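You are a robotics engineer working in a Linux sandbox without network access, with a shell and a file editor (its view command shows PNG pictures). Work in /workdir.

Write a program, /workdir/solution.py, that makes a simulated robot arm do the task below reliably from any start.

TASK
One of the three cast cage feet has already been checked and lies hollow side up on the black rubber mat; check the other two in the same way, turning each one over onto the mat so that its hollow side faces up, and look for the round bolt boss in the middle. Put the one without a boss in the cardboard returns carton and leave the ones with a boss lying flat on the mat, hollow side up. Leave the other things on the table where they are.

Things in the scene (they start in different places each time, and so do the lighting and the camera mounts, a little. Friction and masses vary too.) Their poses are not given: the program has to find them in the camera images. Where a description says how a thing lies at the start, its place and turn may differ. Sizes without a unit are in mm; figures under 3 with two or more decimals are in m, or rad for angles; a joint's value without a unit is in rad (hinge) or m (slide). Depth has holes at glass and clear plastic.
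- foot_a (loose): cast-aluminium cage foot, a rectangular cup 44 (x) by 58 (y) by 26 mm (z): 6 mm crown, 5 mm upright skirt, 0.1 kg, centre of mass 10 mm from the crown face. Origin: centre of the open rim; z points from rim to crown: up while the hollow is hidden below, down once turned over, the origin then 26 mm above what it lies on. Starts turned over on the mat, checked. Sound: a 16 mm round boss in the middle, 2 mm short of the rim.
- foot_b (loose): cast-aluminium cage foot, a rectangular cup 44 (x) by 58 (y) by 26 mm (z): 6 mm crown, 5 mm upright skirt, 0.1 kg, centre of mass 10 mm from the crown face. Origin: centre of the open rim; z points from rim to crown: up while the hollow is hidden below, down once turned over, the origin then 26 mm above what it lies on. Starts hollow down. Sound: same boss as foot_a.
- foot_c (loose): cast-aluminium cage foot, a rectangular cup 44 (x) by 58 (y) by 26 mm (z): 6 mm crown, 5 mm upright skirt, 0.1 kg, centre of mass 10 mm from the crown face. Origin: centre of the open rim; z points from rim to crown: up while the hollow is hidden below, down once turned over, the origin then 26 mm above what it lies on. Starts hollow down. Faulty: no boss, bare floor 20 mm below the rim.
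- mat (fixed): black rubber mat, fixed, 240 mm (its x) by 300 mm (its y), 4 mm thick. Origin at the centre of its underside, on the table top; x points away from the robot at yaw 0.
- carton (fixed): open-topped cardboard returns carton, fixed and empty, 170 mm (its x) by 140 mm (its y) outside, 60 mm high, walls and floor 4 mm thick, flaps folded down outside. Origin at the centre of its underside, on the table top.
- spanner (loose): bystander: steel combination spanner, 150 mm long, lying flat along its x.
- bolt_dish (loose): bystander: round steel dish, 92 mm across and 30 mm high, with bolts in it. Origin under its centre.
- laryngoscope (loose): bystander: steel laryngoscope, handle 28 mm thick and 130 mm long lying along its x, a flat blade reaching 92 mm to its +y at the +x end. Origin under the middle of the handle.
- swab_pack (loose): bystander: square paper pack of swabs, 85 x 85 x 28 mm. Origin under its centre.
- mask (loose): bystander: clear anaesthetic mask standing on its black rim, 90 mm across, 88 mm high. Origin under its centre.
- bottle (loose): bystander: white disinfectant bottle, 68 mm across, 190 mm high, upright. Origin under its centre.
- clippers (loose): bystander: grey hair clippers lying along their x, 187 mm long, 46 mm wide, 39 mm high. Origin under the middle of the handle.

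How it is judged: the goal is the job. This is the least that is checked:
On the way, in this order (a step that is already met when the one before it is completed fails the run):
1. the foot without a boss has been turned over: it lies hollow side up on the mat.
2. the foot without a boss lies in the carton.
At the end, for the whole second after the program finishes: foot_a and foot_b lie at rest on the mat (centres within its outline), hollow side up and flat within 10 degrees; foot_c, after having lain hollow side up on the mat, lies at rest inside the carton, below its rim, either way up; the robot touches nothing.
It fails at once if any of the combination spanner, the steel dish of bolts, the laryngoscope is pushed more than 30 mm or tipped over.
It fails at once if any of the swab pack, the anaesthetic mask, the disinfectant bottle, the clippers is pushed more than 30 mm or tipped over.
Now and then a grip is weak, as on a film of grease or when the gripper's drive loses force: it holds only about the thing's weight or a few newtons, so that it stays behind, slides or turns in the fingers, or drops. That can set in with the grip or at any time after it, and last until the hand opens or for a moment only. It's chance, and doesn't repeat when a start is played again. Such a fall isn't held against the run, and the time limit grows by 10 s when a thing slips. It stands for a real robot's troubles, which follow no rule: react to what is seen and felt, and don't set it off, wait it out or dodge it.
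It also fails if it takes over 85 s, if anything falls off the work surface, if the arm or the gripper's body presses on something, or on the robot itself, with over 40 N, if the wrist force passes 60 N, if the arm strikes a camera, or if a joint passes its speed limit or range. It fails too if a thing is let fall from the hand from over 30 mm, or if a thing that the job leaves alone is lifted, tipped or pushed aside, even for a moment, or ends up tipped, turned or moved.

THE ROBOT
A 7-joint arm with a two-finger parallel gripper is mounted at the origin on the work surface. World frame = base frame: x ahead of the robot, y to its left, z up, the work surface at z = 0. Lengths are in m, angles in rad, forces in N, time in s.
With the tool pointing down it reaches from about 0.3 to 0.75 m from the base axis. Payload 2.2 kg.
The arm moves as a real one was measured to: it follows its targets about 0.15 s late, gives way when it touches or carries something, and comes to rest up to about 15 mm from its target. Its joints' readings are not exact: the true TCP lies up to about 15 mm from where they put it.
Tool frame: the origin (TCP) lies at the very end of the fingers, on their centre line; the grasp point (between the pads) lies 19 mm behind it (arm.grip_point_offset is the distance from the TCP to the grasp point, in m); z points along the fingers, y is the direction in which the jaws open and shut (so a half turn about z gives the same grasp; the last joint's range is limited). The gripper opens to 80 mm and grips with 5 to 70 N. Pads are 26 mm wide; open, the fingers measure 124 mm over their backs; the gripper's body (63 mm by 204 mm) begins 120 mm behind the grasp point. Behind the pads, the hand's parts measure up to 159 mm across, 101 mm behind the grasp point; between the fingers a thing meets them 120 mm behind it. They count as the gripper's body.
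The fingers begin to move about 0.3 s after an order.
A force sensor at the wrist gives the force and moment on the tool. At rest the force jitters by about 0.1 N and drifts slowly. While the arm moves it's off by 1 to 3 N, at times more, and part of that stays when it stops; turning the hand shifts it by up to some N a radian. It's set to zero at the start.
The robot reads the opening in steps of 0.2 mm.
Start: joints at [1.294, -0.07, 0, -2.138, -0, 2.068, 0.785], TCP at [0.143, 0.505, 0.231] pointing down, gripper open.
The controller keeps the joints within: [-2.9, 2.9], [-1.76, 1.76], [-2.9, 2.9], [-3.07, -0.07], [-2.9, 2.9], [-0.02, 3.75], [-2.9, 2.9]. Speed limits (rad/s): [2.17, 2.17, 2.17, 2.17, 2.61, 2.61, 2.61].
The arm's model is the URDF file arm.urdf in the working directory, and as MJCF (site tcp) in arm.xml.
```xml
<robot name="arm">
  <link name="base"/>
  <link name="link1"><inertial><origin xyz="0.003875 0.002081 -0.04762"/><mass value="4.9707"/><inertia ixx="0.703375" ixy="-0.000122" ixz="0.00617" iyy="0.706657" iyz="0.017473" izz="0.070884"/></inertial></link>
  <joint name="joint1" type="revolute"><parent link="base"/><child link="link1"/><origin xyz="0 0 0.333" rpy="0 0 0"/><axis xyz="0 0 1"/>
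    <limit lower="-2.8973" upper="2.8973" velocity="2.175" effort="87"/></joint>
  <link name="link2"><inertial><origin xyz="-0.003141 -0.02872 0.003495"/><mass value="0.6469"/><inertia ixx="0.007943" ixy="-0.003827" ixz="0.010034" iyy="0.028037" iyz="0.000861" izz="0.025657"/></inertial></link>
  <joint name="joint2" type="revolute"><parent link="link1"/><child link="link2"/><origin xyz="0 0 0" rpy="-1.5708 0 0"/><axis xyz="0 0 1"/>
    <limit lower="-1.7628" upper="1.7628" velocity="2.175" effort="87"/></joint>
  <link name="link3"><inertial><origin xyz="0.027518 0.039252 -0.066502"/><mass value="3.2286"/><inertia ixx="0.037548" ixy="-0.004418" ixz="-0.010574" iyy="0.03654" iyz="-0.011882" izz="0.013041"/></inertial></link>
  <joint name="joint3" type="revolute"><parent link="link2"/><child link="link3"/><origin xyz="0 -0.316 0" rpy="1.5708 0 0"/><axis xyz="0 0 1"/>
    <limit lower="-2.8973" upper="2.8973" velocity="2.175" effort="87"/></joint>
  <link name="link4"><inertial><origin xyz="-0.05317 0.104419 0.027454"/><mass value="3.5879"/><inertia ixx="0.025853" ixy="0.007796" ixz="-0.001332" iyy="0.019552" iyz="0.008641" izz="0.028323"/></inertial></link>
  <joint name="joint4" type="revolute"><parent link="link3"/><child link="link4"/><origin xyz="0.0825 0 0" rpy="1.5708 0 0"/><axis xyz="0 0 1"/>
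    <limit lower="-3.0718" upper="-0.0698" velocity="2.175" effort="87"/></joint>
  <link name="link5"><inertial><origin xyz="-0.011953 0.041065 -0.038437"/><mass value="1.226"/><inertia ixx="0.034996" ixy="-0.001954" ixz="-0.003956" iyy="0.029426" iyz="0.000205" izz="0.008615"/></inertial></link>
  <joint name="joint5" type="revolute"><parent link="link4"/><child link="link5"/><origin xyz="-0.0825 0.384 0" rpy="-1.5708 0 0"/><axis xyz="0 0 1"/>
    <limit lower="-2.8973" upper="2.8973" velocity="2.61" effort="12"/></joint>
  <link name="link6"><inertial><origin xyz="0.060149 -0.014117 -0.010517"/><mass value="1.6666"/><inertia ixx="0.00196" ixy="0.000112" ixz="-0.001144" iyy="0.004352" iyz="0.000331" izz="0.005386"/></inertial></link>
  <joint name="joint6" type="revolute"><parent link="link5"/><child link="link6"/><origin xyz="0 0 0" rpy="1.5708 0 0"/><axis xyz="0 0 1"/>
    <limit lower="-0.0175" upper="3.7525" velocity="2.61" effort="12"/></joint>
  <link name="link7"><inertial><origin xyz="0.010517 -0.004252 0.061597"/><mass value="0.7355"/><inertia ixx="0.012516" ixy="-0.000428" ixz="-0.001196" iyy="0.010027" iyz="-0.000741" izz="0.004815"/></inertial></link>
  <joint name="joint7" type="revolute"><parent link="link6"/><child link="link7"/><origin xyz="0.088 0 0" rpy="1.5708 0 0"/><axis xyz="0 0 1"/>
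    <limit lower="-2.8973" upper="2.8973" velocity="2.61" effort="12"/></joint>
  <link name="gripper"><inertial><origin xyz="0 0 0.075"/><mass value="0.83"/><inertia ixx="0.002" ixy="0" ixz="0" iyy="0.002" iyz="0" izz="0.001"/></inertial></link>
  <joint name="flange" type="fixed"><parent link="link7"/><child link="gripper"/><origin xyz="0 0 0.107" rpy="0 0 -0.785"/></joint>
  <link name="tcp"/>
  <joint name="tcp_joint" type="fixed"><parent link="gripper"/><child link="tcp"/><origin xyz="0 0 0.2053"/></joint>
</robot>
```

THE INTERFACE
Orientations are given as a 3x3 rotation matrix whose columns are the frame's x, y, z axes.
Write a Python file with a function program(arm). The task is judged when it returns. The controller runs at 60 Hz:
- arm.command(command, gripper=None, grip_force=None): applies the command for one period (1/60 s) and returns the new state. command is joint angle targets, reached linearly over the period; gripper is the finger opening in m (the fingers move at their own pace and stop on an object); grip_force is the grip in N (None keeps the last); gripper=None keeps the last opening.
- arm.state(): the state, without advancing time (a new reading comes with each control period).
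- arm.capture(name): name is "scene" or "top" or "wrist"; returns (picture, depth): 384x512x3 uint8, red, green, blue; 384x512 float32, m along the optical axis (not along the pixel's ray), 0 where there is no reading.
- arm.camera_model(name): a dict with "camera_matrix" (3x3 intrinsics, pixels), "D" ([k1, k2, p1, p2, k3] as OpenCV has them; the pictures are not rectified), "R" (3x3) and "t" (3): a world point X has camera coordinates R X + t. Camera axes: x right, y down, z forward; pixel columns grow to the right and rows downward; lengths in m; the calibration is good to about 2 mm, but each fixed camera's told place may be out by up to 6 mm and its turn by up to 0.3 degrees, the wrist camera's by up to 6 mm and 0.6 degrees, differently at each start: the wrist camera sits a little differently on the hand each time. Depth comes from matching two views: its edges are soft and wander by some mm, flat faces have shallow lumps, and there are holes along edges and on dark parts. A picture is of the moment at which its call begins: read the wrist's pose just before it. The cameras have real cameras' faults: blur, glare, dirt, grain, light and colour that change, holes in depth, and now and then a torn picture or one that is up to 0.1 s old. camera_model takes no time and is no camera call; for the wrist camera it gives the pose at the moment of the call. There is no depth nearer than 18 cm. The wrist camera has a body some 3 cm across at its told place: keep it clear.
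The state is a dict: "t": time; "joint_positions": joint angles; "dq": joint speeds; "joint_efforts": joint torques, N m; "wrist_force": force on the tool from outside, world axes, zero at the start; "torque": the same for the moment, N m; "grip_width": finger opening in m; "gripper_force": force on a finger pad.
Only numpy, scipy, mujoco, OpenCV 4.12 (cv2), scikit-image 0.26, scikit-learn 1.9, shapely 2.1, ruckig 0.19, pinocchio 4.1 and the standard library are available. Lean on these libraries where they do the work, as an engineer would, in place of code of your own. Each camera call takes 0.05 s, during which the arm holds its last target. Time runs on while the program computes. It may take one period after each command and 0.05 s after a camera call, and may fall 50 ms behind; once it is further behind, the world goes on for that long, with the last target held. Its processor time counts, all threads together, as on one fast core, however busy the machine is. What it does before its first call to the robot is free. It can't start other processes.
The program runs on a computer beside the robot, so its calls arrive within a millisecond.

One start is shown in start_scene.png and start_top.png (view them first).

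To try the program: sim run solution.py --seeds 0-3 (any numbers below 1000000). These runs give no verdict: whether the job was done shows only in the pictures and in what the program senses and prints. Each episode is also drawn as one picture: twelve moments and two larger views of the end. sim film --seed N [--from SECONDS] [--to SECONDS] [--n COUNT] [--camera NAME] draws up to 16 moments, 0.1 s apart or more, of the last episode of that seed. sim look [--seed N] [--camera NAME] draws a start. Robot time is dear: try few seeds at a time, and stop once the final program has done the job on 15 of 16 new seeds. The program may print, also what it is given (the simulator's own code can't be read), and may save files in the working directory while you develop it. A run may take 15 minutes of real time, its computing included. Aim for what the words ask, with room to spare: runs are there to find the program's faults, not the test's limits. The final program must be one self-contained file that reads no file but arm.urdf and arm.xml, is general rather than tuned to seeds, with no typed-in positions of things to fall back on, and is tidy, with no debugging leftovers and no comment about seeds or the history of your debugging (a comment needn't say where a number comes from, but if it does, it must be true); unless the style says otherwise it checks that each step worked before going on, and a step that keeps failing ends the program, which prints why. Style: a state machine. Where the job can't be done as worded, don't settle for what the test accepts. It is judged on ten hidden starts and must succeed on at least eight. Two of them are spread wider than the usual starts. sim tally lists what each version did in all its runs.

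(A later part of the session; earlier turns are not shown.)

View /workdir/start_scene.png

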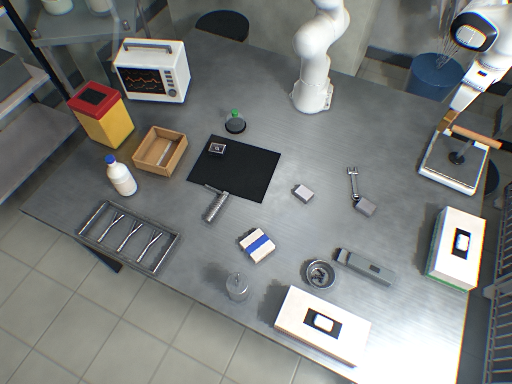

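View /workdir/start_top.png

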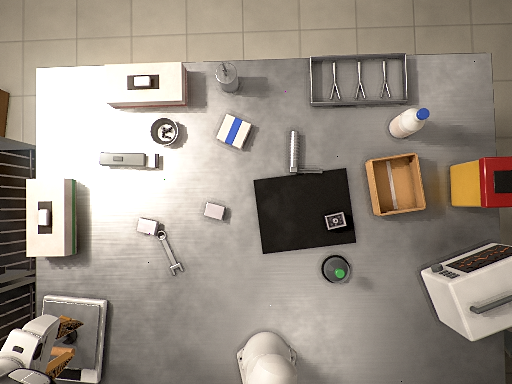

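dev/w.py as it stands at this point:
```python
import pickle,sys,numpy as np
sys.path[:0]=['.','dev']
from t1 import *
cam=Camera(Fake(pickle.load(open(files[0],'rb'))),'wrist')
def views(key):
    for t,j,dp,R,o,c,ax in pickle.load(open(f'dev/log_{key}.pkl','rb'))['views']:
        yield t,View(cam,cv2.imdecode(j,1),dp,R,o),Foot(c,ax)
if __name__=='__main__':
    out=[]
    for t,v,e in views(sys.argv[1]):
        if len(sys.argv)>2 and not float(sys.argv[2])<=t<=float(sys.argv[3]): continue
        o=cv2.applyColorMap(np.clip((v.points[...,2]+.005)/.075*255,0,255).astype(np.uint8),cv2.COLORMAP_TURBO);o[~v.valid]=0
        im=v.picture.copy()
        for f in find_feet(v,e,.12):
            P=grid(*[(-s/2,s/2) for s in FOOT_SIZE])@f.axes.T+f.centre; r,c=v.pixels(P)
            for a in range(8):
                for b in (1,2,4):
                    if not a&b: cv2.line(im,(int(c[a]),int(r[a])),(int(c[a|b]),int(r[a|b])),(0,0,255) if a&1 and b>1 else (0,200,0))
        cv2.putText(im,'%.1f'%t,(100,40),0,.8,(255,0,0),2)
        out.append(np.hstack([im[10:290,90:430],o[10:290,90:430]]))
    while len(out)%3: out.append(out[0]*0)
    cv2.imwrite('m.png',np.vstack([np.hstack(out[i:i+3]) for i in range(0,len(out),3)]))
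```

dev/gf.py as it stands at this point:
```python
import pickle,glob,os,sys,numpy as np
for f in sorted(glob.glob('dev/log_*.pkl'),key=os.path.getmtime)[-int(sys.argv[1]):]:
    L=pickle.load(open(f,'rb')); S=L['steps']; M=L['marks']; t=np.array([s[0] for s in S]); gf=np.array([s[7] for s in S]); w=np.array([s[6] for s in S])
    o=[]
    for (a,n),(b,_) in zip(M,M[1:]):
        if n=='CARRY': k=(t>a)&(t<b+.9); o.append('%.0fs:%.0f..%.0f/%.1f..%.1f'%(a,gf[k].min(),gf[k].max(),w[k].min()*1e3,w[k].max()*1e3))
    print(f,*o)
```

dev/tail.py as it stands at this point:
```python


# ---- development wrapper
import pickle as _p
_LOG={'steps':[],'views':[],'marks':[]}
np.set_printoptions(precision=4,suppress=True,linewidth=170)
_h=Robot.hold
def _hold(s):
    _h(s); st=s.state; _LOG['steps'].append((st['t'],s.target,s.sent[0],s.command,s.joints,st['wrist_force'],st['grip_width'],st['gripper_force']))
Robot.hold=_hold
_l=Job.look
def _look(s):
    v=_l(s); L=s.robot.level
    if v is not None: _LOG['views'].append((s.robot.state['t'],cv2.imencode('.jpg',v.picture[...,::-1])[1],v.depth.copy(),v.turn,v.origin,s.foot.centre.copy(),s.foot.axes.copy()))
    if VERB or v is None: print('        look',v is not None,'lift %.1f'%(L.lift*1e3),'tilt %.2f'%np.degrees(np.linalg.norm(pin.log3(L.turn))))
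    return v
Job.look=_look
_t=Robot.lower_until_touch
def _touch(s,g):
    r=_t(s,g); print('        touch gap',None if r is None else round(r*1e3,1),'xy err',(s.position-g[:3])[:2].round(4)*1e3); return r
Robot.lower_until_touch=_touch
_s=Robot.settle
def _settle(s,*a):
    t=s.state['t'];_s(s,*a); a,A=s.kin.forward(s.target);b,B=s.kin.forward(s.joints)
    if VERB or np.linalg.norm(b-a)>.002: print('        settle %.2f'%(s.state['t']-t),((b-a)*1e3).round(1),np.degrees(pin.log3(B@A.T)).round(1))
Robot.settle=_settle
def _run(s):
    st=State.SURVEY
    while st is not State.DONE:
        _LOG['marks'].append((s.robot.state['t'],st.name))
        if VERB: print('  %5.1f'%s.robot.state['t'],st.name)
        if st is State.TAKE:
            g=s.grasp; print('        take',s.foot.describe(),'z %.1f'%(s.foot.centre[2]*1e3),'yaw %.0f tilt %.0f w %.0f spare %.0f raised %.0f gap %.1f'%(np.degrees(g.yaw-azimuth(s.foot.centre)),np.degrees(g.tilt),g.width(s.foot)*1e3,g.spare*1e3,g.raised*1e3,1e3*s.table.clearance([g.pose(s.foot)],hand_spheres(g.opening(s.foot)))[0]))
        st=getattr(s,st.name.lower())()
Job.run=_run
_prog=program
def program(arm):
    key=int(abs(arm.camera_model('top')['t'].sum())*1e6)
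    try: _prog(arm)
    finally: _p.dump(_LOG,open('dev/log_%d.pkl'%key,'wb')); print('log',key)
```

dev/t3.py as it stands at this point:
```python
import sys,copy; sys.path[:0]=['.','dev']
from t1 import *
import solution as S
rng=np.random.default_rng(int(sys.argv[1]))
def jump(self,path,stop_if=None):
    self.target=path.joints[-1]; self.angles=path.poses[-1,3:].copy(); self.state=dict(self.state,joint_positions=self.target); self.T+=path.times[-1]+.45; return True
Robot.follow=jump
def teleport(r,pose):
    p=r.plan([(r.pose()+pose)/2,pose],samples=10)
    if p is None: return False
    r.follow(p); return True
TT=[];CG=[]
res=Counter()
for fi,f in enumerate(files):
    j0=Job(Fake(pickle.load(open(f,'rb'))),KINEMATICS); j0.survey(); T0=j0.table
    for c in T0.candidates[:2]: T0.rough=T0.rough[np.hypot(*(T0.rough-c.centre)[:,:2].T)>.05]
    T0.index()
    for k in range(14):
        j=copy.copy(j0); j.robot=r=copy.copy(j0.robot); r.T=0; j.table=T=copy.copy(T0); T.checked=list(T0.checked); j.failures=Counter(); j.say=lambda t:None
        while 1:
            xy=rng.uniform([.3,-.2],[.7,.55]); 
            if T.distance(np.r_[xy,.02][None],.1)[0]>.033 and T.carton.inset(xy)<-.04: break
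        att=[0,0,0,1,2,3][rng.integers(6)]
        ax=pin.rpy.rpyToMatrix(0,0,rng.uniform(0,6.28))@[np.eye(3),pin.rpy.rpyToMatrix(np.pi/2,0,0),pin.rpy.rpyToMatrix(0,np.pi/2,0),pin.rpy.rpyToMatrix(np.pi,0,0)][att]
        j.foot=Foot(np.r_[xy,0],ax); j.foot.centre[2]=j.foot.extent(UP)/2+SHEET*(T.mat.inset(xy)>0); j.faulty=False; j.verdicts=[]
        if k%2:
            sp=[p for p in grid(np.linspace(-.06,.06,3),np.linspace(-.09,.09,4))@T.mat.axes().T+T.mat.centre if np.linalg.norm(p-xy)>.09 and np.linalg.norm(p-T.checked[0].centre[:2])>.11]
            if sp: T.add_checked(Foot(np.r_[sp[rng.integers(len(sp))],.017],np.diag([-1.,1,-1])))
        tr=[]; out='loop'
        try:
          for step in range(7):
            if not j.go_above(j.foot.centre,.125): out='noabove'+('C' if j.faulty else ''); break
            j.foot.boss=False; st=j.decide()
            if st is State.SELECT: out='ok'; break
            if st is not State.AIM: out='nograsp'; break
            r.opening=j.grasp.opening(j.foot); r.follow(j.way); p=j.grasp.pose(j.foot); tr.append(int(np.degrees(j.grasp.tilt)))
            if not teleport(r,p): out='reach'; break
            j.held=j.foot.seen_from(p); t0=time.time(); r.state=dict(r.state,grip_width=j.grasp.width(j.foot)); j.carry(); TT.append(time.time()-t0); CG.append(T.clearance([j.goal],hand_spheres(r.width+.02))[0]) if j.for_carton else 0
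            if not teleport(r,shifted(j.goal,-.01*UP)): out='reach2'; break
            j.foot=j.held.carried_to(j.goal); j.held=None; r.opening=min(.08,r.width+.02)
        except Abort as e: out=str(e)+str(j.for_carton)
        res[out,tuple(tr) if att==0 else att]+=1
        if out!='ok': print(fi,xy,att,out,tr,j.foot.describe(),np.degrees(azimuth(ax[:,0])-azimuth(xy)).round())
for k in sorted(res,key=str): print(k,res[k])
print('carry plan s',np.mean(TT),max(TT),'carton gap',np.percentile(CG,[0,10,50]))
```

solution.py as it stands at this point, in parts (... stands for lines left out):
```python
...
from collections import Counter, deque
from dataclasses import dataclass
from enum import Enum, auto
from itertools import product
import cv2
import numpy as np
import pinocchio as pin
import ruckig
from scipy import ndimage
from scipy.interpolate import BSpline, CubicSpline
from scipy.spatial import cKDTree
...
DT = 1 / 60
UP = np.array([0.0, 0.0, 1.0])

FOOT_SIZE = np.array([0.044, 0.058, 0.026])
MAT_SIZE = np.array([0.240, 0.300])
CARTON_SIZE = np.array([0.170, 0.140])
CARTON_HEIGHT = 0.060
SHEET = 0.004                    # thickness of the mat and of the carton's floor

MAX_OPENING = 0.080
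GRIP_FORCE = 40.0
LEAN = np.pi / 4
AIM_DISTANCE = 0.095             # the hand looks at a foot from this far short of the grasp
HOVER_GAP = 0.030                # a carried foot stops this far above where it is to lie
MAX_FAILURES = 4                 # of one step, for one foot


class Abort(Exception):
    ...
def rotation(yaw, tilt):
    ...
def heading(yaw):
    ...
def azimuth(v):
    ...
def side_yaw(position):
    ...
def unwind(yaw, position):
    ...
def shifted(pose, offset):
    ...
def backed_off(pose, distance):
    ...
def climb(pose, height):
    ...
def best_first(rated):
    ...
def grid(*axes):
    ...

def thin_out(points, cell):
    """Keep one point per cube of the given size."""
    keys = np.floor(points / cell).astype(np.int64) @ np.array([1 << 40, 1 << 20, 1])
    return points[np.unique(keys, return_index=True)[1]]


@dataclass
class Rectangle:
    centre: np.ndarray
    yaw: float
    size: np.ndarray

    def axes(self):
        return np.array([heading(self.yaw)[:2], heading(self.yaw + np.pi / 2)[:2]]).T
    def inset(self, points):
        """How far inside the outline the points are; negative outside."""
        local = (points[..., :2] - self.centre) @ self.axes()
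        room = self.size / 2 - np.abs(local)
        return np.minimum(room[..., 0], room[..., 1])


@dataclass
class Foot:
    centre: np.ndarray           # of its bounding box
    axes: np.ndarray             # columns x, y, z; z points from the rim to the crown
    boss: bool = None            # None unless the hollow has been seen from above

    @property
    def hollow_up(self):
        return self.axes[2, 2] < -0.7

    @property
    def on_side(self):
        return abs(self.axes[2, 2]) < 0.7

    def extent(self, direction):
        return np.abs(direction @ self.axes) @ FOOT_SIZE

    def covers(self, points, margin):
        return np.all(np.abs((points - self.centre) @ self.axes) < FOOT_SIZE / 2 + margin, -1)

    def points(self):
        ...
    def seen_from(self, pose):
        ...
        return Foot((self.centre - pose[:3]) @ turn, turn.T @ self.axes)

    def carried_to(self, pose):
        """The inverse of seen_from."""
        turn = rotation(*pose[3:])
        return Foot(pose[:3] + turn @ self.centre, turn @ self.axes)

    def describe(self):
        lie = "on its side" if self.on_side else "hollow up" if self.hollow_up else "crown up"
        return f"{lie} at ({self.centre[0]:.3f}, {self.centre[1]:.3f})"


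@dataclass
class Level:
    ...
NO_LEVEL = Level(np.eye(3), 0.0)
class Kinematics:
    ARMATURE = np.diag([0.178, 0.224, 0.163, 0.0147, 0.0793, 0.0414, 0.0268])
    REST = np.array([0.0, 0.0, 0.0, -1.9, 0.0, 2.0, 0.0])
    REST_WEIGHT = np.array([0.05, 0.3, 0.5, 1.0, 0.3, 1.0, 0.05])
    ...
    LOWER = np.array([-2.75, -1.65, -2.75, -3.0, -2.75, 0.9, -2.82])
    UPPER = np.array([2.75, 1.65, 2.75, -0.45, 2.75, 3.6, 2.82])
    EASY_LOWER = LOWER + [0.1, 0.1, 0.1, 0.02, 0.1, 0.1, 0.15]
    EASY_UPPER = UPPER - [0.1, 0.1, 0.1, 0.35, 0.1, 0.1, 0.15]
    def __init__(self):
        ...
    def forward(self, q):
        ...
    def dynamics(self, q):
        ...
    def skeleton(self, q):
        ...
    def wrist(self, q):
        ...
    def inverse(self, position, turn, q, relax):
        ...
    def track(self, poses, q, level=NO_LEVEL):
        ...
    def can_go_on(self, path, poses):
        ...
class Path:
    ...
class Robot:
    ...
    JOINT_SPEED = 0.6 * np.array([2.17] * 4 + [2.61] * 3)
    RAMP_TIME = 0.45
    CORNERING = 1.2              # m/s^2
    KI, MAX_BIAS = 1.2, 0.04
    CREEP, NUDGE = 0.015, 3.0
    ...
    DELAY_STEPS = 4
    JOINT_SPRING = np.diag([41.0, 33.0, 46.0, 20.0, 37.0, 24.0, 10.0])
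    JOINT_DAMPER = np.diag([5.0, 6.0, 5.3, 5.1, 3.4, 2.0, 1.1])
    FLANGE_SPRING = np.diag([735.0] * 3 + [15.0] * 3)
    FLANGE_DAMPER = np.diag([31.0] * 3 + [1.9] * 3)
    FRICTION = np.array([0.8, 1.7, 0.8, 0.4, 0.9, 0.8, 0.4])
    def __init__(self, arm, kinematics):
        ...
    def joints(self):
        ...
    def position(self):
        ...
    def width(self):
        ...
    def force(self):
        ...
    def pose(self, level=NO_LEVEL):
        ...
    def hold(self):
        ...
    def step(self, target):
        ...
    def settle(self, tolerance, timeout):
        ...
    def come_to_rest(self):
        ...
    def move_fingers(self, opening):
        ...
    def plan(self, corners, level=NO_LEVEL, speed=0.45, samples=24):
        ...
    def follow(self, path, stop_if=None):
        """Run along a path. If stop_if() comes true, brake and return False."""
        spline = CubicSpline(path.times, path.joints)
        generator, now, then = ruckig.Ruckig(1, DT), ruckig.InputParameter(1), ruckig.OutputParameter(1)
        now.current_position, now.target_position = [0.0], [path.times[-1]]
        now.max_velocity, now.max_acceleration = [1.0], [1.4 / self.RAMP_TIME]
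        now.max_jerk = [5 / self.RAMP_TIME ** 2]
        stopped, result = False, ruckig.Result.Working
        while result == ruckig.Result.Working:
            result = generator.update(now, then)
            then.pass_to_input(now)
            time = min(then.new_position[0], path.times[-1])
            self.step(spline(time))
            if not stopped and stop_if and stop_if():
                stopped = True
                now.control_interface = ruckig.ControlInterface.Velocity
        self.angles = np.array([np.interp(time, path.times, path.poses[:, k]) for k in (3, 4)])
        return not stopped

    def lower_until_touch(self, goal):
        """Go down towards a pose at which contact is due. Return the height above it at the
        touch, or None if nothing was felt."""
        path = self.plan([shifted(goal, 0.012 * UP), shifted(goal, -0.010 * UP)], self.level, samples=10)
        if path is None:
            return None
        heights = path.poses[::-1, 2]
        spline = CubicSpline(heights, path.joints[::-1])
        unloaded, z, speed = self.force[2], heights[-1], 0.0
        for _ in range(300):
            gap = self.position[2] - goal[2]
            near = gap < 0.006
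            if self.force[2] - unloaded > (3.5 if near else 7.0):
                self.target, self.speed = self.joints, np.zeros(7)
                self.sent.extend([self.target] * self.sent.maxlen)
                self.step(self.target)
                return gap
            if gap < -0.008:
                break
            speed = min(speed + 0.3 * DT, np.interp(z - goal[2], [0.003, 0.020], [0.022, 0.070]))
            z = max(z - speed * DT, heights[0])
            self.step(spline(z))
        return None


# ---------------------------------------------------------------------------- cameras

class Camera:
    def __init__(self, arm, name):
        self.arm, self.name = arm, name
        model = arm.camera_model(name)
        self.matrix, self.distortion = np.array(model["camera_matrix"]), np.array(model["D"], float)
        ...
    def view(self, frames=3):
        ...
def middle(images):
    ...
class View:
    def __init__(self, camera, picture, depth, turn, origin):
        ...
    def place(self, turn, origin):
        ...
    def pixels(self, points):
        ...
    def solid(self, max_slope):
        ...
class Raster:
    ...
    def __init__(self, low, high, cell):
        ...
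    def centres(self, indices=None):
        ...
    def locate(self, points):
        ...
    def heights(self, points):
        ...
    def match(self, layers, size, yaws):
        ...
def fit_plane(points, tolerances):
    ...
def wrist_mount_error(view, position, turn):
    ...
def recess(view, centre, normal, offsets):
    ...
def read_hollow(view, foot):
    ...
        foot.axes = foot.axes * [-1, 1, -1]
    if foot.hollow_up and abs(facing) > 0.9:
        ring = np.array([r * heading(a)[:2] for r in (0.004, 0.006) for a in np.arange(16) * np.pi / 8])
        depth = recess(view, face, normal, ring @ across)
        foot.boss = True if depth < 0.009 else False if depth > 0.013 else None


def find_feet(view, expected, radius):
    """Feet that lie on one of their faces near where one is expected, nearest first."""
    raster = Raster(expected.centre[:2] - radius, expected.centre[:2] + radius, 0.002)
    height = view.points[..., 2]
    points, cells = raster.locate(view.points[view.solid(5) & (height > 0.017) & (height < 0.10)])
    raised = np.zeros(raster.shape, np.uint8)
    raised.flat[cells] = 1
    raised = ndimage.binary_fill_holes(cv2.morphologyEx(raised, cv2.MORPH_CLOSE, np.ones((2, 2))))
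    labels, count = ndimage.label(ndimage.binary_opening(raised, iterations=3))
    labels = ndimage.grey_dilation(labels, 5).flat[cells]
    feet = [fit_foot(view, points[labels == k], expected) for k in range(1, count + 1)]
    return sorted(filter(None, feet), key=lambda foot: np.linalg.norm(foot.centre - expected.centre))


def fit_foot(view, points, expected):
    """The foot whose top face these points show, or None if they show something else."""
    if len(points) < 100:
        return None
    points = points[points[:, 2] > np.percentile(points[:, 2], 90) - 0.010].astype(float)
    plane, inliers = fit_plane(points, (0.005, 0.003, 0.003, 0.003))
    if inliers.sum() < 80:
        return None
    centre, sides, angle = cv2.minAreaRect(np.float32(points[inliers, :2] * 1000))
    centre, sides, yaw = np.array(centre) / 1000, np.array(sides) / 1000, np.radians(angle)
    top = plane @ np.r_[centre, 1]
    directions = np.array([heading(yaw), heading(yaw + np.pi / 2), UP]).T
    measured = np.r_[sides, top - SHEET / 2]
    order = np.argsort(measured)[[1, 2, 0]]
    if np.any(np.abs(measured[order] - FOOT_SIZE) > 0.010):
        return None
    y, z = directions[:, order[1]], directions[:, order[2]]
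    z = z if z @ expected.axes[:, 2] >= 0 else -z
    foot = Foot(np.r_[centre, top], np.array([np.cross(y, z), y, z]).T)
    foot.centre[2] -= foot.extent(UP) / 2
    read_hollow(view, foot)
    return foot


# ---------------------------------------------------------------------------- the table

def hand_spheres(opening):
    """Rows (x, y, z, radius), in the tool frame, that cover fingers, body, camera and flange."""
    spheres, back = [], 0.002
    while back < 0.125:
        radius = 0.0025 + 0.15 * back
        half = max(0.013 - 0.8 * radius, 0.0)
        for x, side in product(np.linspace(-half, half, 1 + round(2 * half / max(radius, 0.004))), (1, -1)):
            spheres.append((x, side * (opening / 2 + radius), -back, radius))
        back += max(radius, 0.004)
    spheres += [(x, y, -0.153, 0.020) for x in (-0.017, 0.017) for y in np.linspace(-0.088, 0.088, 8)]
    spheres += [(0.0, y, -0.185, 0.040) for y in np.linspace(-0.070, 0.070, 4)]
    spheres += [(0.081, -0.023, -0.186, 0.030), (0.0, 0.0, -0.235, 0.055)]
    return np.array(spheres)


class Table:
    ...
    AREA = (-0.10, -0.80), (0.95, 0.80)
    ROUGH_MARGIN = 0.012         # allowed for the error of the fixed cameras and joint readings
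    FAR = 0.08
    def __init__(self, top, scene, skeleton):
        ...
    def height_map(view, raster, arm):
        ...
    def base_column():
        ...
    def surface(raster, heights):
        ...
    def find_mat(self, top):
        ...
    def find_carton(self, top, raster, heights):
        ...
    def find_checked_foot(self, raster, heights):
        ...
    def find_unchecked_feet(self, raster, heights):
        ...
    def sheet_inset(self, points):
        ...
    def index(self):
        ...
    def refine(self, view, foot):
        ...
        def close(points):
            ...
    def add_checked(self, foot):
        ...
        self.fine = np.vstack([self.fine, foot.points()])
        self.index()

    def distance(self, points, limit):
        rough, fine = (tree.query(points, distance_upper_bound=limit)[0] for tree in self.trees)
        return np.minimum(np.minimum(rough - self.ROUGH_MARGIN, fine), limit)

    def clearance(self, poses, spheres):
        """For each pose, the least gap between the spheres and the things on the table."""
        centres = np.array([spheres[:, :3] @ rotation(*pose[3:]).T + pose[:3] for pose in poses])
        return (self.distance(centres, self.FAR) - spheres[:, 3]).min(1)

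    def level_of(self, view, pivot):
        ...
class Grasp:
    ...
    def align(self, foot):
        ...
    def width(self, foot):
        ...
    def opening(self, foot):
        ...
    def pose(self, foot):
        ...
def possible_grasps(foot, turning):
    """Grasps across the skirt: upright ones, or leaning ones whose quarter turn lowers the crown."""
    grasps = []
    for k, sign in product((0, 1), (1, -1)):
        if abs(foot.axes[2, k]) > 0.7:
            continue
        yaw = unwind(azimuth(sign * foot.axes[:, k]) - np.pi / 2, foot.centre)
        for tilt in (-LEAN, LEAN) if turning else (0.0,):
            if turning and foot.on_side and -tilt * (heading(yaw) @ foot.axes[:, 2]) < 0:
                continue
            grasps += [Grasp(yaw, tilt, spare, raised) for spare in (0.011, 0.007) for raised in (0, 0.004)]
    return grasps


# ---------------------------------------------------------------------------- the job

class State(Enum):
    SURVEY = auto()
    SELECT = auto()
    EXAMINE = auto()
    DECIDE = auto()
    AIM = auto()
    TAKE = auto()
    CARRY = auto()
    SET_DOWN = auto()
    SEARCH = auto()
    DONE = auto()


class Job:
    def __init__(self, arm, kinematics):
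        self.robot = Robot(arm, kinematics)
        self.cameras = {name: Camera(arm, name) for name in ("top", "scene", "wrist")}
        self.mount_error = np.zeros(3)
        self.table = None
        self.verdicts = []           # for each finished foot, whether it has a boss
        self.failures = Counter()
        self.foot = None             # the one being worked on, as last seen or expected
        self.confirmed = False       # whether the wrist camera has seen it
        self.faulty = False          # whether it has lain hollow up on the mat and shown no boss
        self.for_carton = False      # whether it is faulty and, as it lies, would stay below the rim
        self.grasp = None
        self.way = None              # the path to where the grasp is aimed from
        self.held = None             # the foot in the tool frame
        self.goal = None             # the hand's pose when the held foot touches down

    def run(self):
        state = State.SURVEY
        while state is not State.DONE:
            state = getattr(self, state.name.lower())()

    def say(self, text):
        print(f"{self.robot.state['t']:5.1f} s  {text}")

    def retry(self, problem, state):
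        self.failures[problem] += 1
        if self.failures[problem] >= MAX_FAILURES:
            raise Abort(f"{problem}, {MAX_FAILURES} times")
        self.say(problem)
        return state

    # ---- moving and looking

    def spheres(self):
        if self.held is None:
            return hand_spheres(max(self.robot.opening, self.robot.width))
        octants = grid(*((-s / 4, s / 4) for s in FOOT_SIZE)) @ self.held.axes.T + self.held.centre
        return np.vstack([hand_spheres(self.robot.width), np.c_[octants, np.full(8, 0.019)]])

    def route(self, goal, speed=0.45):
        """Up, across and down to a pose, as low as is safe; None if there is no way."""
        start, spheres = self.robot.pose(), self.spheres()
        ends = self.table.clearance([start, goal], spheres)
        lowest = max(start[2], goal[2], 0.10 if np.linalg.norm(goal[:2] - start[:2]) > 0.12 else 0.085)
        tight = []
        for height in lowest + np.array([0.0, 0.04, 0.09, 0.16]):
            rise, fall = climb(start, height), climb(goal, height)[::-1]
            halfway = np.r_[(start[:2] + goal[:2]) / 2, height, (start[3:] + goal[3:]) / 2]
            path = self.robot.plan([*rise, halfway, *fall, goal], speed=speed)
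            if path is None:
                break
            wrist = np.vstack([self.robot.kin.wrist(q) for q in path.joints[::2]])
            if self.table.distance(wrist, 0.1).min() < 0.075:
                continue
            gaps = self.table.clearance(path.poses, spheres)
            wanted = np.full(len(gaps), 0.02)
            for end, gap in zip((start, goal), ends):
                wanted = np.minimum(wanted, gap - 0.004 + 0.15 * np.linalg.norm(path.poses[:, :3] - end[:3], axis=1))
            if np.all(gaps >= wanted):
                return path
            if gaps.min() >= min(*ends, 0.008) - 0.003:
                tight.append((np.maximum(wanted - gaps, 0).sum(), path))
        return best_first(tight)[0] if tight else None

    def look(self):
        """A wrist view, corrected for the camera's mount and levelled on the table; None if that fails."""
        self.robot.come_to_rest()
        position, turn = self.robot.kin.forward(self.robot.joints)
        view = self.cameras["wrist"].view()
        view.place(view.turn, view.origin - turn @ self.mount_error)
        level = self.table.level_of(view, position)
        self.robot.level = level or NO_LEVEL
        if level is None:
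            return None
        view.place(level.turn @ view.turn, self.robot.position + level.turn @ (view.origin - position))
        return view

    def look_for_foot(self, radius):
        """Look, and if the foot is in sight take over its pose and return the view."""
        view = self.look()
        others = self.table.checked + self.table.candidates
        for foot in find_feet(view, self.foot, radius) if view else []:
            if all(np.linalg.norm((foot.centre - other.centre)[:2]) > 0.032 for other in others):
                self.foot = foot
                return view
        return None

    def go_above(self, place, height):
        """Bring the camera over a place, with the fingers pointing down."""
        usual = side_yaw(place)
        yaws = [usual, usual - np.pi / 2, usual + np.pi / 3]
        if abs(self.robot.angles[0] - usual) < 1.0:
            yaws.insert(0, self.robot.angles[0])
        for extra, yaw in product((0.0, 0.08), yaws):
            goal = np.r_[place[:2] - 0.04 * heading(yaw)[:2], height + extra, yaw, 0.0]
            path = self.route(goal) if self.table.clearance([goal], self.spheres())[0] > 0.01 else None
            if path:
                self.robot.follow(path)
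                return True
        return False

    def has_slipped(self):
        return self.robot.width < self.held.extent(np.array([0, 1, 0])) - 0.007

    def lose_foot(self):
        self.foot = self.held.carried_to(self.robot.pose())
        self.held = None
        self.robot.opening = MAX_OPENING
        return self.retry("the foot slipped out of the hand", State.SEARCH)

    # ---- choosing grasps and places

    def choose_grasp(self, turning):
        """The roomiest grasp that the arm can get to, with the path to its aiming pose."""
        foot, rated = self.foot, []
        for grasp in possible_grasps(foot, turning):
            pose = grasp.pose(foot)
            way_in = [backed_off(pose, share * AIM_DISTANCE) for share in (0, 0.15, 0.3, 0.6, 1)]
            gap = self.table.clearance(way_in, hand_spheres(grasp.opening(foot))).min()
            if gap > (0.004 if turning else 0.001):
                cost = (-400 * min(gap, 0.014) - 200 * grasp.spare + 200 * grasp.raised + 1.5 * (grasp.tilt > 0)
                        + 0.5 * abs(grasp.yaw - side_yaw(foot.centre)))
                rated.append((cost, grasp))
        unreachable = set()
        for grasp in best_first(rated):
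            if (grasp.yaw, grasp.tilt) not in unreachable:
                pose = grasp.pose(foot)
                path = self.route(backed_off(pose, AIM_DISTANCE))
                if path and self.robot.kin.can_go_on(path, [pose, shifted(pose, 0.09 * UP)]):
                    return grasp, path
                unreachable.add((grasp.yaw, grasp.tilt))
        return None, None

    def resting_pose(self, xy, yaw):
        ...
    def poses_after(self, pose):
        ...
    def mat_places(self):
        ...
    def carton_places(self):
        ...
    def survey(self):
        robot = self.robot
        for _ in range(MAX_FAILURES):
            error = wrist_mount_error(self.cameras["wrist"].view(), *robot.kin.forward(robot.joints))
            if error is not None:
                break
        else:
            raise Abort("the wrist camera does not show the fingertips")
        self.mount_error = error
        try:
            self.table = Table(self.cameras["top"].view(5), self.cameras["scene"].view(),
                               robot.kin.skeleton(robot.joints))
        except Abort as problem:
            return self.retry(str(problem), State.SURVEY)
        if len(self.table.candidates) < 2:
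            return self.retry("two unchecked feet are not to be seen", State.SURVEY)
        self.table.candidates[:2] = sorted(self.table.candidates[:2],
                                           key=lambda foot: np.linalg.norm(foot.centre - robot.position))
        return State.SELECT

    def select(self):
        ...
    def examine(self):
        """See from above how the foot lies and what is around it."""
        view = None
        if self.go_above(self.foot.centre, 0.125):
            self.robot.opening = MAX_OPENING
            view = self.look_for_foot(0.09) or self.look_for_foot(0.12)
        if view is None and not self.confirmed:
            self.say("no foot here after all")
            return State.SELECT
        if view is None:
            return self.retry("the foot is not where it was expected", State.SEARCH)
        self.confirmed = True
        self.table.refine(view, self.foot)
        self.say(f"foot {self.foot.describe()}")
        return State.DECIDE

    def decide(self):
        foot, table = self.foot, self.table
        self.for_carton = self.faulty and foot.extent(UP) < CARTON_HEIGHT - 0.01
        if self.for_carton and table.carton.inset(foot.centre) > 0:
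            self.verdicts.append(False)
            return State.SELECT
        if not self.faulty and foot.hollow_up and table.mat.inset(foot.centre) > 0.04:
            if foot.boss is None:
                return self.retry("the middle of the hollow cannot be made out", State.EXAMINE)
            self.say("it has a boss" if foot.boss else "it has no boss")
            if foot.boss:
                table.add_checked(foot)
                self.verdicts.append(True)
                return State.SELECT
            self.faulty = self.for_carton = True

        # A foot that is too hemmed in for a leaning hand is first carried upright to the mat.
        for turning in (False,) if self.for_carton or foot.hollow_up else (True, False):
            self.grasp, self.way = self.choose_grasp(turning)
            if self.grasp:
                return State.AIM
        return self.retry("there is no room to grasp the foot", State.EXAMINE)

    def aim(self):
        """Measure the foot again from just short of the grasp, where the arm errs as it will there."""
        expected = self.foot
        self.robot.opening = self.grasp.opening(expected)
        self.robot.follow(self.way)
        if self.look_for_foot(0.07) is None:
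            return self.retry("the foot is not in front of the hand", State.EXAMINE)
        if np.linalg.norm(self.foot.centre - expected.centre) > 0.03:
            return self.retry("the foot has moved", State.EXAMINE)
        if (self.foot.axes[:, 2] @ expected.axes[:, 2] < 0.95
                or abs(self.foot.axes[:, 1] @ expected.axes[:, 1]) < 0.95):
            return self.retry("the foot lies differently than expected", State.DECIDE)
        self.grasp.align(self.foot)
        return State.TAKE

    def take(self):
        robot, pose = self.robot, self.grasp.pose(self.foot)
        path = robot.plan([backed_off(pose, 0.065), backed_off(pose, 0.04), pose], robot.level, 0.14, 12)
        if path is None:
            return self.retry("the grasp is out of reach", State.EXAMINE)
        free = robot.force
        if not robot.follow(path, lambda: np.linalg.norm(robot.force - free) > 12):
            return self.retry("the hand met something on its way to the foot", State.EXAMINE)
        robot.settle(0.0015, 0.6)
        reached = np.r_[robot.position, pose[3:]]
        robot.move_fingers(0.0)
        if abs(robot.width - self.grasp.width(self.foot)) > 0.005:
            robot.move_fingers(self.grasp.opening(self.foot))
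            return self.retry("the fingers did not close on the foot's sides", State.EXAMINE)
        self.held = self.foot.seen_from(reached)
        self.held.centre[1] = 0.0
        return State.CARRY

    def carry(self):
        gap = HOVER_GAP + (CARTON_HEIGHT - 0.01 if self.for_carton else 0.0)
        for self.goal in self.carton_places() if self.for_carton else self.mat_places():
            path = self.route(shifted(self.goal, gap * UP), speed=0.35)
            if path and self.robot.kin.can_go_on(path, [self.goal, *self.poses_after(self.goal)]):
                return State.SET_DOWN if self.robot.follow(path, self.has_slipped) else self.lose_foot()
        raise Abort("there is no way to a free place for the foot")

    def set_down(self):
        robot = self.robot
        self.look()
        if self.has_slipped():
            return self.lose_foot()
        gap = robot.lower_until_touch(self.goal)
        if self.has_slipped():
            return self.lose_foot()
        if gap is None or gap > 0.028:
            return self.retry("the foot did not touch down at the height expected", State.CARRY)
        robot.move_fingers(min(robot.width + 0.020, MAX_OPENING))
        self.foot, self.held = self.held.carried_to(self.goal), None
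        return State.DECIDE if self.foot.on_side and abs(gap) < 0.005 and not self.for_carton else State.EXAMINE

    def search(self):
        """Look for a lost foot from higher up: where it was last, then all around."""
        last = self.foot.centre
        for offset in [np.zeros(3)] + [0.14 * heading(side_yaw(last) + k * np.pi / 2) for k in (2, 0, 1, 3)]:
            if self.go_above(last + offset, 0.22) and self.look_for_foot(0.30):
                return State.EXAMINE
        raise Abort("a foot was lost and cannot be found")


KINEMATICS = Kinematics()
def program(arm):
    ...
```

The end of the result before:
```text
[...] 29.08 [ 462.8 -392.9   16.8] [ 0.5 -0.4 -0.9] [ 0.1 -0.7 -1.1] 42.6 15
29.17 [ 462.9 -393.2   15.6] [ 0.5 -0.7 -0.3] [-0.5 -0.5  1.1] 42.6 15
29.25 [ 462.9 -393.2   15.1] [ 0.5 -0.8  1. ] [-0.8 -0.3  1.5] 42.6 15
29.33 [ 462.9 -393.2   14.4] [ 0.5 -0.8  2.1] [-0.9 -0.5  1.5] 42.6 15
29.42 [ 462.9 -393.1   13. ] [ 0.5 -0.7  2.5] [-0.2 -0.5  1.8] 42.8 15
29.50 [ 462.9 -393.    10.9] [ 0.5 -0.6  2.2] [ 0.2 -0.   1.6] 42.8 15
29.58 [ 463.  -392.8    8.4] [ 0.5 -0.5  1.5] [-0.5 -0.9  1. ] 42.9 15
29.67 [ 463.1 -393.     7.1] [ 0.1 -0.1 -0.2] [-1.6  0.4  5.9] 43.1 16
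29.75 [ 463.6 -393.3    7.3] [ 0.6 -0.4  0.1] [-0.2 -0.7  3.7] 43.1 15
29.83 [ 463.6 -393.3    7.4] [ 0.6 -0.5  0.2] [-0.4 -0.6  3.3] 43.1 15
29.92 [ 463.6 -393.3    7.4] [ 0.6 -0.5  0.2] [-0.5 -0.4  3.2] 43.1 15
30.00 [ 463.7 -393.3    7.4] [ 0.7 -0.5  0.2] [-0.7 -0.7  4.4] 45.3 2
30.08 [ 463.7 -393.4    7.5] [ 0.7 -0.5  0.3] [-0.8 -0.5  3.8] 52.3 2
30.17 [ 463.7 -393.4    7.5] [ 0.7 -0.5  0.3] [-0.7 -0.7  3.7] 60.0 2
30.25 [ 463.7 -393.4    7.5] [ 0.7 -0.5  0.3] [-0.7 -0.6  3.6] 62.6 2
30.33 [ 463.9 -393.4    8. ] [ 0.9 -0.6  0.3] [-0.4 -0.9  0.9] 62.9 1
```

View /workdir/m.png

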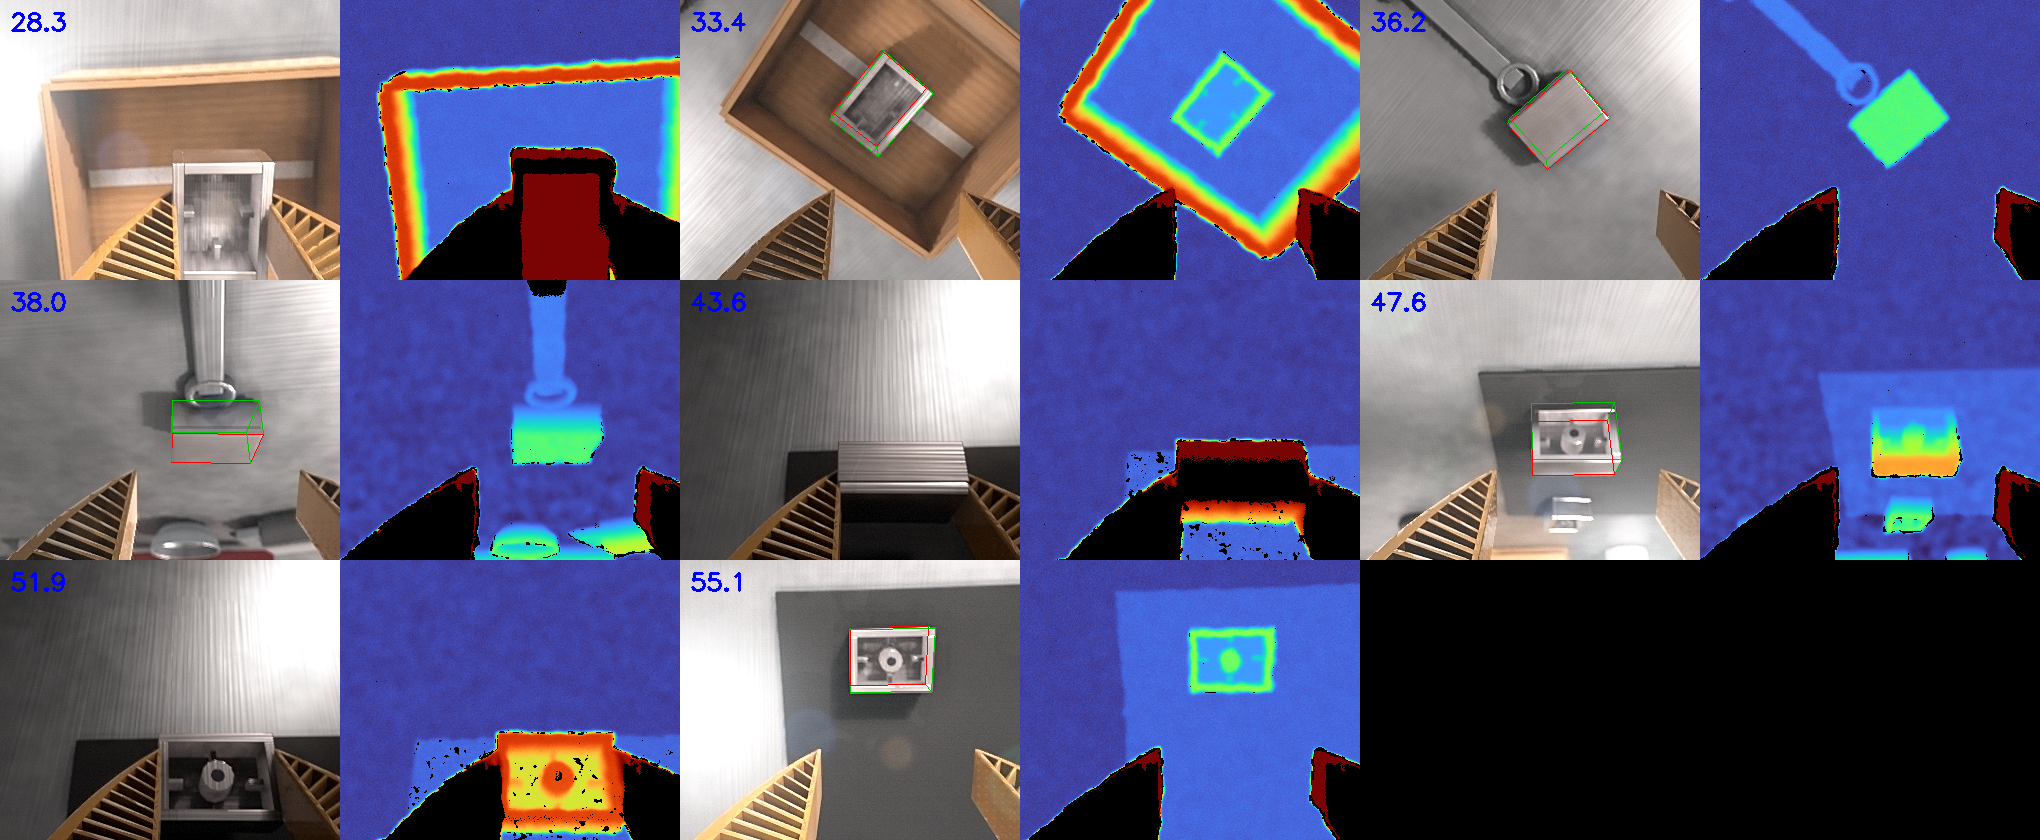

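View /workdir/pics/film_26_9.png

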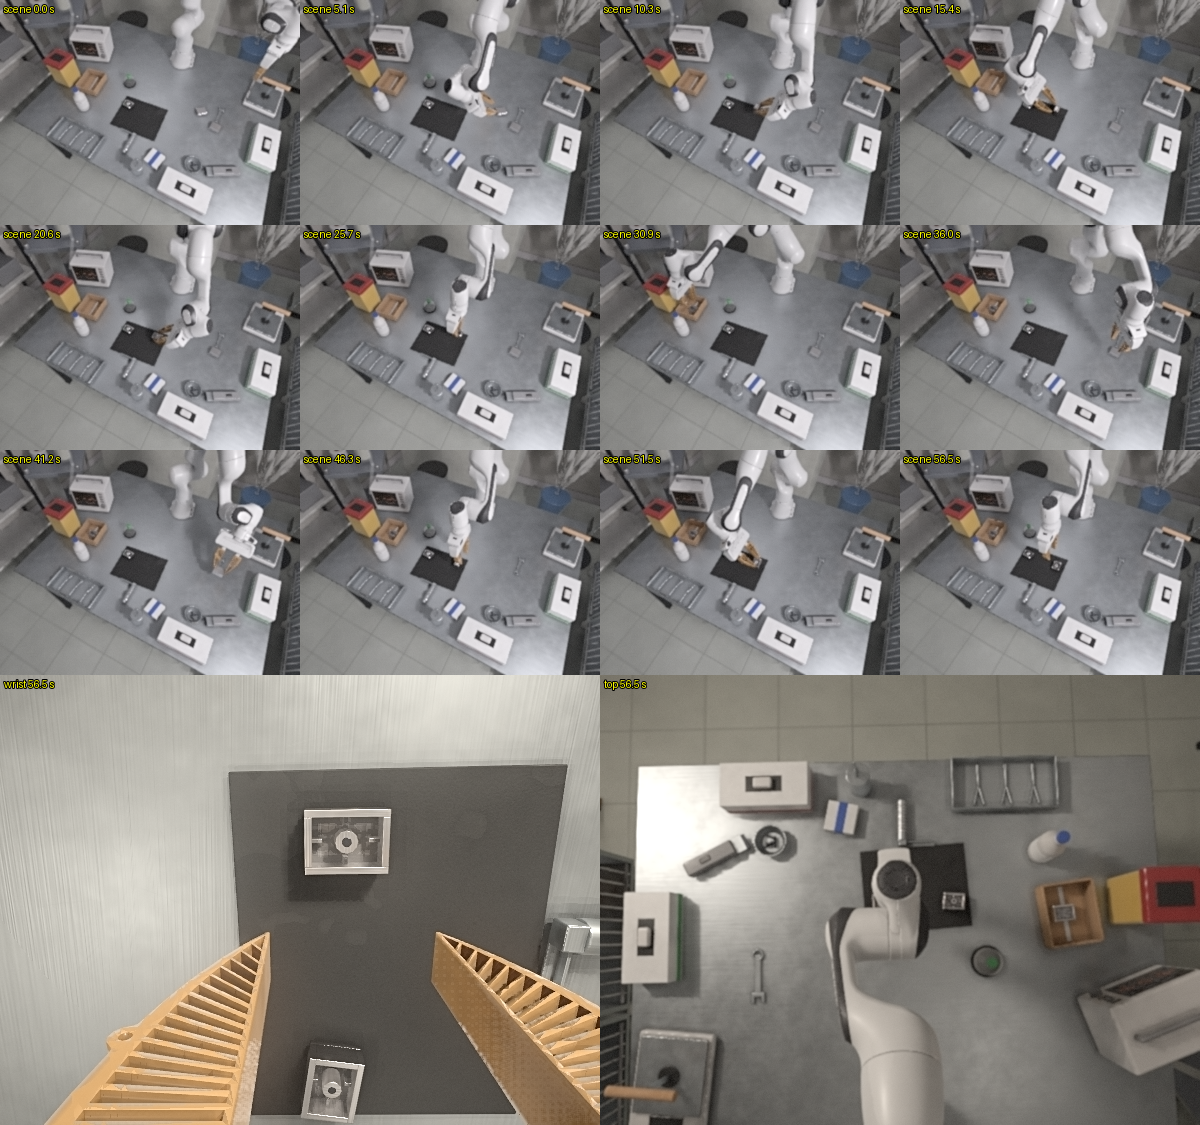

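```bash
cd /workdir; python - <<'E'
s=open('solution.py').read()
def rep(a,b):
    global s
    assert s.count(a)==1,a
    s=s.replace(a,b)
def between(a,b,new):
    global s
    i=s.index(a); j=s.index(b,i); s=s[:i]+new+s[j:]
between("    def lower_until_touch","# ---------------------------------------------------------------------------- cameras",'''    def lower_until_touch(self, goal):
        """Go down towards a pose at which contact is due, and on until there is some: a foot may
        have slid up between the fingers. Return the height above the pose at the touch, or None."""
        lowest = -0.006 + PAD_WIDTH / 2 * abs(np.sin(goal[4]))
        path = self.plan([shifted(goal, 0.012 * UP), goal, shifted(goal, (lowest - goal[2]) * UP)],
                         self.level, samples=12)
        if path is None or path.poses[0, 2] < goal[2] + 0.012:
            return None
        spline = CubicSpline(path.poses[::-1, 2], path.joints[::-1])
        unloaded, z, speed = self.force[2], path.poses[0, 2], 0.0
        for _ in range(300):
            gap = self.position[2] - goal[2]
            if self.force[2] - unloaded > (3.5 if gap < 0.006 else 7.0):
                self.target, self.speed = self.joints, np.zeros(7)
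                self.sent.extend([self.target] * self.sent.maxlen)
                self.step(self.target)
                return gap
            speed = min(speed + 0.3 * DT, np.interp(z - goal[2], [0.003, 0.020], [0.022, 0.070]))
            z = max(z - speed * DT, lowest)
            self.step(spline(z))
        return None


''')
rep("MAX_OPENING = 0.080\n","MAX_OPENING = 0.080\nPAD_WIDTH = 0.026\n")
rep("max(0.013 - 0.8 * radius, 0.0)","max(PAD_WIDTH / 2 - 0.8 * radius, 0.0)")
between("def find_feet","def fit_foot",'''def find_feet(view, expected, radius):
    """Yield the feet that lie on one of their faces around where one is expected: first those that
    stand free, then those that may be touching something, the nearest first each time."""
    raster = Raster(expected.centre[:2] - radius, expected.centre[:2] + radius, 0.002)
    height = view.points[..., 2]
    points = raster.locate(view.points[view.solid(5) & (height > 0.017) & (height < 0.10)])[0]
    for patches in (free_patches, foot_sized_patches):
        feet = [fit_foot(view, patch, expected) for patch in patches(raster, points)]
        yield from best_first([(np.linalg.norm(foot.centre - expected.centre), foot) for foot in feet if foot])


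def filled(mask, gap):
    return ndimage.binary_fill_holes(cv2.morphologyEx(np.uint8(mask), cv2.MORPH_CLOSE, np.ones((gap, gap))))


def free_patches(raster, points):
    """The points of each separate thing."""
    raised = filled(np.isfinite(raster.heights(points)), 2)
    labels, count = ndimage.label(ndimage.binary_opening(raised, iterations=3))
    labels = ndimage.grey_dilation(labels, 5).flat[raster.locate(points)[1]]
    return [points[labels == k] for k in range(1, count + 1)]


def foot_sized_patches(raster, points):
    """The points of each rectangle that has the size and height of a foot's top face."""
    heights = raster.heights(points)
    for k, height in enumerate(FOOT_SIZE + SHEET / 2):
        size, level = np.delete(FOOT_SIZE, k), filled(np.abs(heights - height) < 0.007, 3).astype(float)
        if level.sum() * raster.cell ** 2 < 0.7 * size.prod():
            continue
        score, yaws = raster.match([(level, 0.001, 1), (-level, -0.007, -0.002)],
                                   size, np.radians(np.arange(0, 180, 6)))
        for peak in map(tuple, np.argwhere((score == ndimage.maximum_filter(score, 21)) & (score > 0.6))):
            inside = Rectangle(raster.centres(peak), yaws[peak], size).inset(points) > -0.0025
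            yield points[inside & (points[:, 2] < height + 0.007)]


''')
between("    def look_for_foot","    def go_above",'''    def look_for_foot(self, radius):
        """Look, and if the foot is in sight take over its pose and return the view."""
        view = self.look()
        others = self.table.checked + self.table.candidates
        for foot in find_feet(view, self.foot, radius) if view else []:
            if any(np.linalg.norm((foot.centre - other.centre)[:2]) < 0.032 for other in others):
                continue
            if np.linalg.norm(foot.centre - self.foot.centre) < 0.035 or self.table.is_new(foot):
                self.foot = foot
                return view
        return None

''')
rep('''    def clearance(self, poses, spheres):''','''    def is_new(self, foot):
        """Whether this foot lies where nothing was known to be."""
        top = foot.centre + foot.extent(UP) / 2 * UP
        return min(tree.query(top)[0] for tree in self.trees) > 0.008

    def clearance(self, poses, spheres):''')
between("    def has_slipped","    # ---- choosing",'''    def has_slipped(self):
        return self.robot.width < self.held_width - 0.006

    def after_slip(self):
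        """The fingers have closed further: the foot has gone, or is now held in another way."""
        self.robot.move_fingers(0.0)
        if self.robot.width > 0.003:
            self.held_width = self.robot.width
            return self.retry("the foot shifted between the fingers", State.CARRY)
        self.foot, self.held = self.held.carried_to(self.robot.pose()), None
        return self.retry("the foot slipped out of the hand", State.SEARCH)

''')
s=s.replace("self.lose_foot()","self.after_slip()")
rep('''        self.held = None             # the foot in the tool frame
''','''        self.held = None             # the foot in the tool frame
        self.held_width = 0.0
''')
rep('''        if abs(robot.width - self.grasp.width(self.foot)) > 0.005:''','''        if not -0.009 < robot.width - self.grasp.width(self.foot) < 0.004:   # the fingers bend a little''')
rep('''        self.held = self.foot.seen_from(reached)
''','''        self.held, self.held_width = self.foot.seen_from(reached), robot.width
''')
rep("np.linalg.norm(robot.force - free) > 12","np.linalg.norm(robot.force - free) > 9")
rep('''        self.robot.follow(self.way)
''','''        self.robot.follow(self.way)
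        if abs(self.robot.width - self.robot.opening) > 0.005:
            self.robot.move_fingers(self.robot.opening)
''')
rep("gap is None or gap > 0.028","gap is None or gap > 0.045")
rep('''            if self.go_above(last + offset, 0.22) and self.look_for_foot(0.30):
                return State.EXAMINE
''','''            if self.go_above(last + offset, 0.20):
                self.robot.opening = MAX_OPENING
                if self.look_for_foot(0.28):
                    return State.EXAMINE
''')
rep('''        view = None
        if self.go_above(self.foot.centre, 0.125):''','''        view, expected = None, self.foot
        if self.go_above(expected.centre, 0.125):''')
rep('''        self.say(f"foot {self.foot.describe()}")
''','''        self.say(f"foot {self.foot.lie} at ({self.foot.centre[0]:.3f}, {self.foot.centre[1]:.3f})")
        if self.foot.lie != expected.lie:
            return self.retry("the foot lies differently than expected", State.DECIDE)
''')
between("    def describe(self)","@dataclass\nclass Level","")
s=s.replace("turn @ self.axes)\n\n@dataclass","turn @ self.axes)\n\n\n@dataclass")
rep('''    def extent(self, direction):''','''    @property
    def lie(self):
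        return "on its side" if self.on_side else "hollow up" if self.hollow_up else "crown up"

    def extent(self, direction):''')
between("        # A foot that is too hemmed in","    def aim(self)",'''        turning = not (self.for_carton or foot.hollow_up)
        if self.choose_grasp(turning):
            return State.AIM
        if turning and self.choose_grasp(False):
            return self.retry("no room for a leaning hand, so the foot must first be moved", State.AIM)
        return self.retry("there is no room to grasp the foot", State.EXAMINE)

''')
rep('''"""The roomiest grasp that the arm can get to, with the path to its aiming pose."""''','''"""Settle on the roomiest grasp that the arm can get to; False if there is none."""''')
rep('''                    return grasp, path
''','''                    self.grasp, self.way = grasp, path
                    return True
''')
rep("        return None, None\n","        return False\n")
between("        for _ in range(MAX_FAILURES):\n            error","        try:\n            self.table",'''        self.mount_error = wrist_mount_error(self.cameras["wrist"].view(), *robot.kin.forward(robot.joints))
        if self.mount_error is None:
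            return self.retry("the wrist camera does not show the fingertips", State.SURVEY)
''')
open('solution.py','w').write(s)
E
sed -i 's/s.foot.describe()/s.foot.lie/' dev/tail.py; sed -i 's/j.foot.describe()/j.foot.lie,j.foot.centre/; s/j.held=j.foot.seen_from(p);/j.held=j.foot.seen_from(p); j.held_width=0;/' dev/t3.py
cat > dev/t4.py <<'E'
import sys,glob; sys.path[:0]=['.','dev']
from w import *
import solution as S
rng=np.random.default_rng(0); E=[];miss=0;n=0;tt=[];extra=0;M=[];mm=0
for f in glob.glob('dev/log_*.pkl'):
    for t,v,e in views(f[8:-4]):
        if e.centre[2]>.05: continue
        r=Raster(e.centre[:2]-.09,e.centre[:2]+.09,.002); h=v.points[...,2]
        P=r.locate(v.points[v.solid(5)&(h>.017)&(h<.1)])[0]
        a=[x for x in (fit_foot(v,p,e) for p in free_patches(r,P)) if x and np.linalg.norm(x.centre-e.centre)<.035]
        if not a: continue
        t0=time.time(); b=[x for x in (fit_foot(v,p,e) for p in foot_sized_patches(r,P)) if x]; tt.append(time.time()-t0); n+=1
        d=[np.linalg.norm(x.centre-a[0].centre) for x in b]
        if not d or min(d)>.01: miss+=1; print('miss',f,t,a[0].lie)
        else: E.append(min(d))
        extra+=sum(x>.01 for x in d)
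        # a block of the same height touching one side
        F=a[0]; top=F.centre[2]+F.extent(UP)/2; ax=F.axes[:,np.argsort(abs(F.axes[2]))[rng.integers(2)]]; yaw=azimuth(ax)+rng.uniform(-.5,.5)
        blk=grid(np.arange(0,.085,.001),np.arange(-.02,.065,.001))@Rectangle(0,yaw,0).axes().T+F.centre[:2]+ax[:2]*(F.extent(ax)/2+.001)
        blk=np.c_[blk,np.full(len(blk),top+.002)]; blk=blk[~F.covers(blk-.005*UP,.001)]
        Q=r.locate(np.vstack([P,blk]))[0]; c=[x for x in (fit_foot(v,p,e) for p in foot_sized_patches(r,Q)) if x]
        d=[np.linalg.norm(x.centre-F.centre) for x in c]
        if d and min(d)<.01: M.append(min(d))
        else: mm+=1
print(n,miss,extra,np.percentile(E,[50,95,100])*1e3,max(tt),'merged',mm,np.percentile(M,[50,95,100])*1e3)
E
OMP_NUM_THREADS=1 python dev/t4.py;OMP_NUM_THREADS=1 python dev/t3.py 1 | tail -12
```

```text
120 0 0 [0.    0.243 1.369] 0.1809372901916504 merged 0 [1.801 2.84  4.908]
5 [0.665 0.186] 2 nograsp [] on its side [0.665 0.186 0.022] 47.0
8 [0.678 0.525] 0 noabove [] crown up [0.678 0.525 0.013] -41.0
('noabove', ()) 1
('nograsp', 2) 1
('ok', (-45, -45, 0)) 78
('ok', (45, 45, 0)) 4
('ok', 1) 26
('ok', 2) 25
('ok', 3) 33
carry plan s 0.02219414322875267 0.07379865646362305 carton gap [0.009 0.009 0.015]
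```

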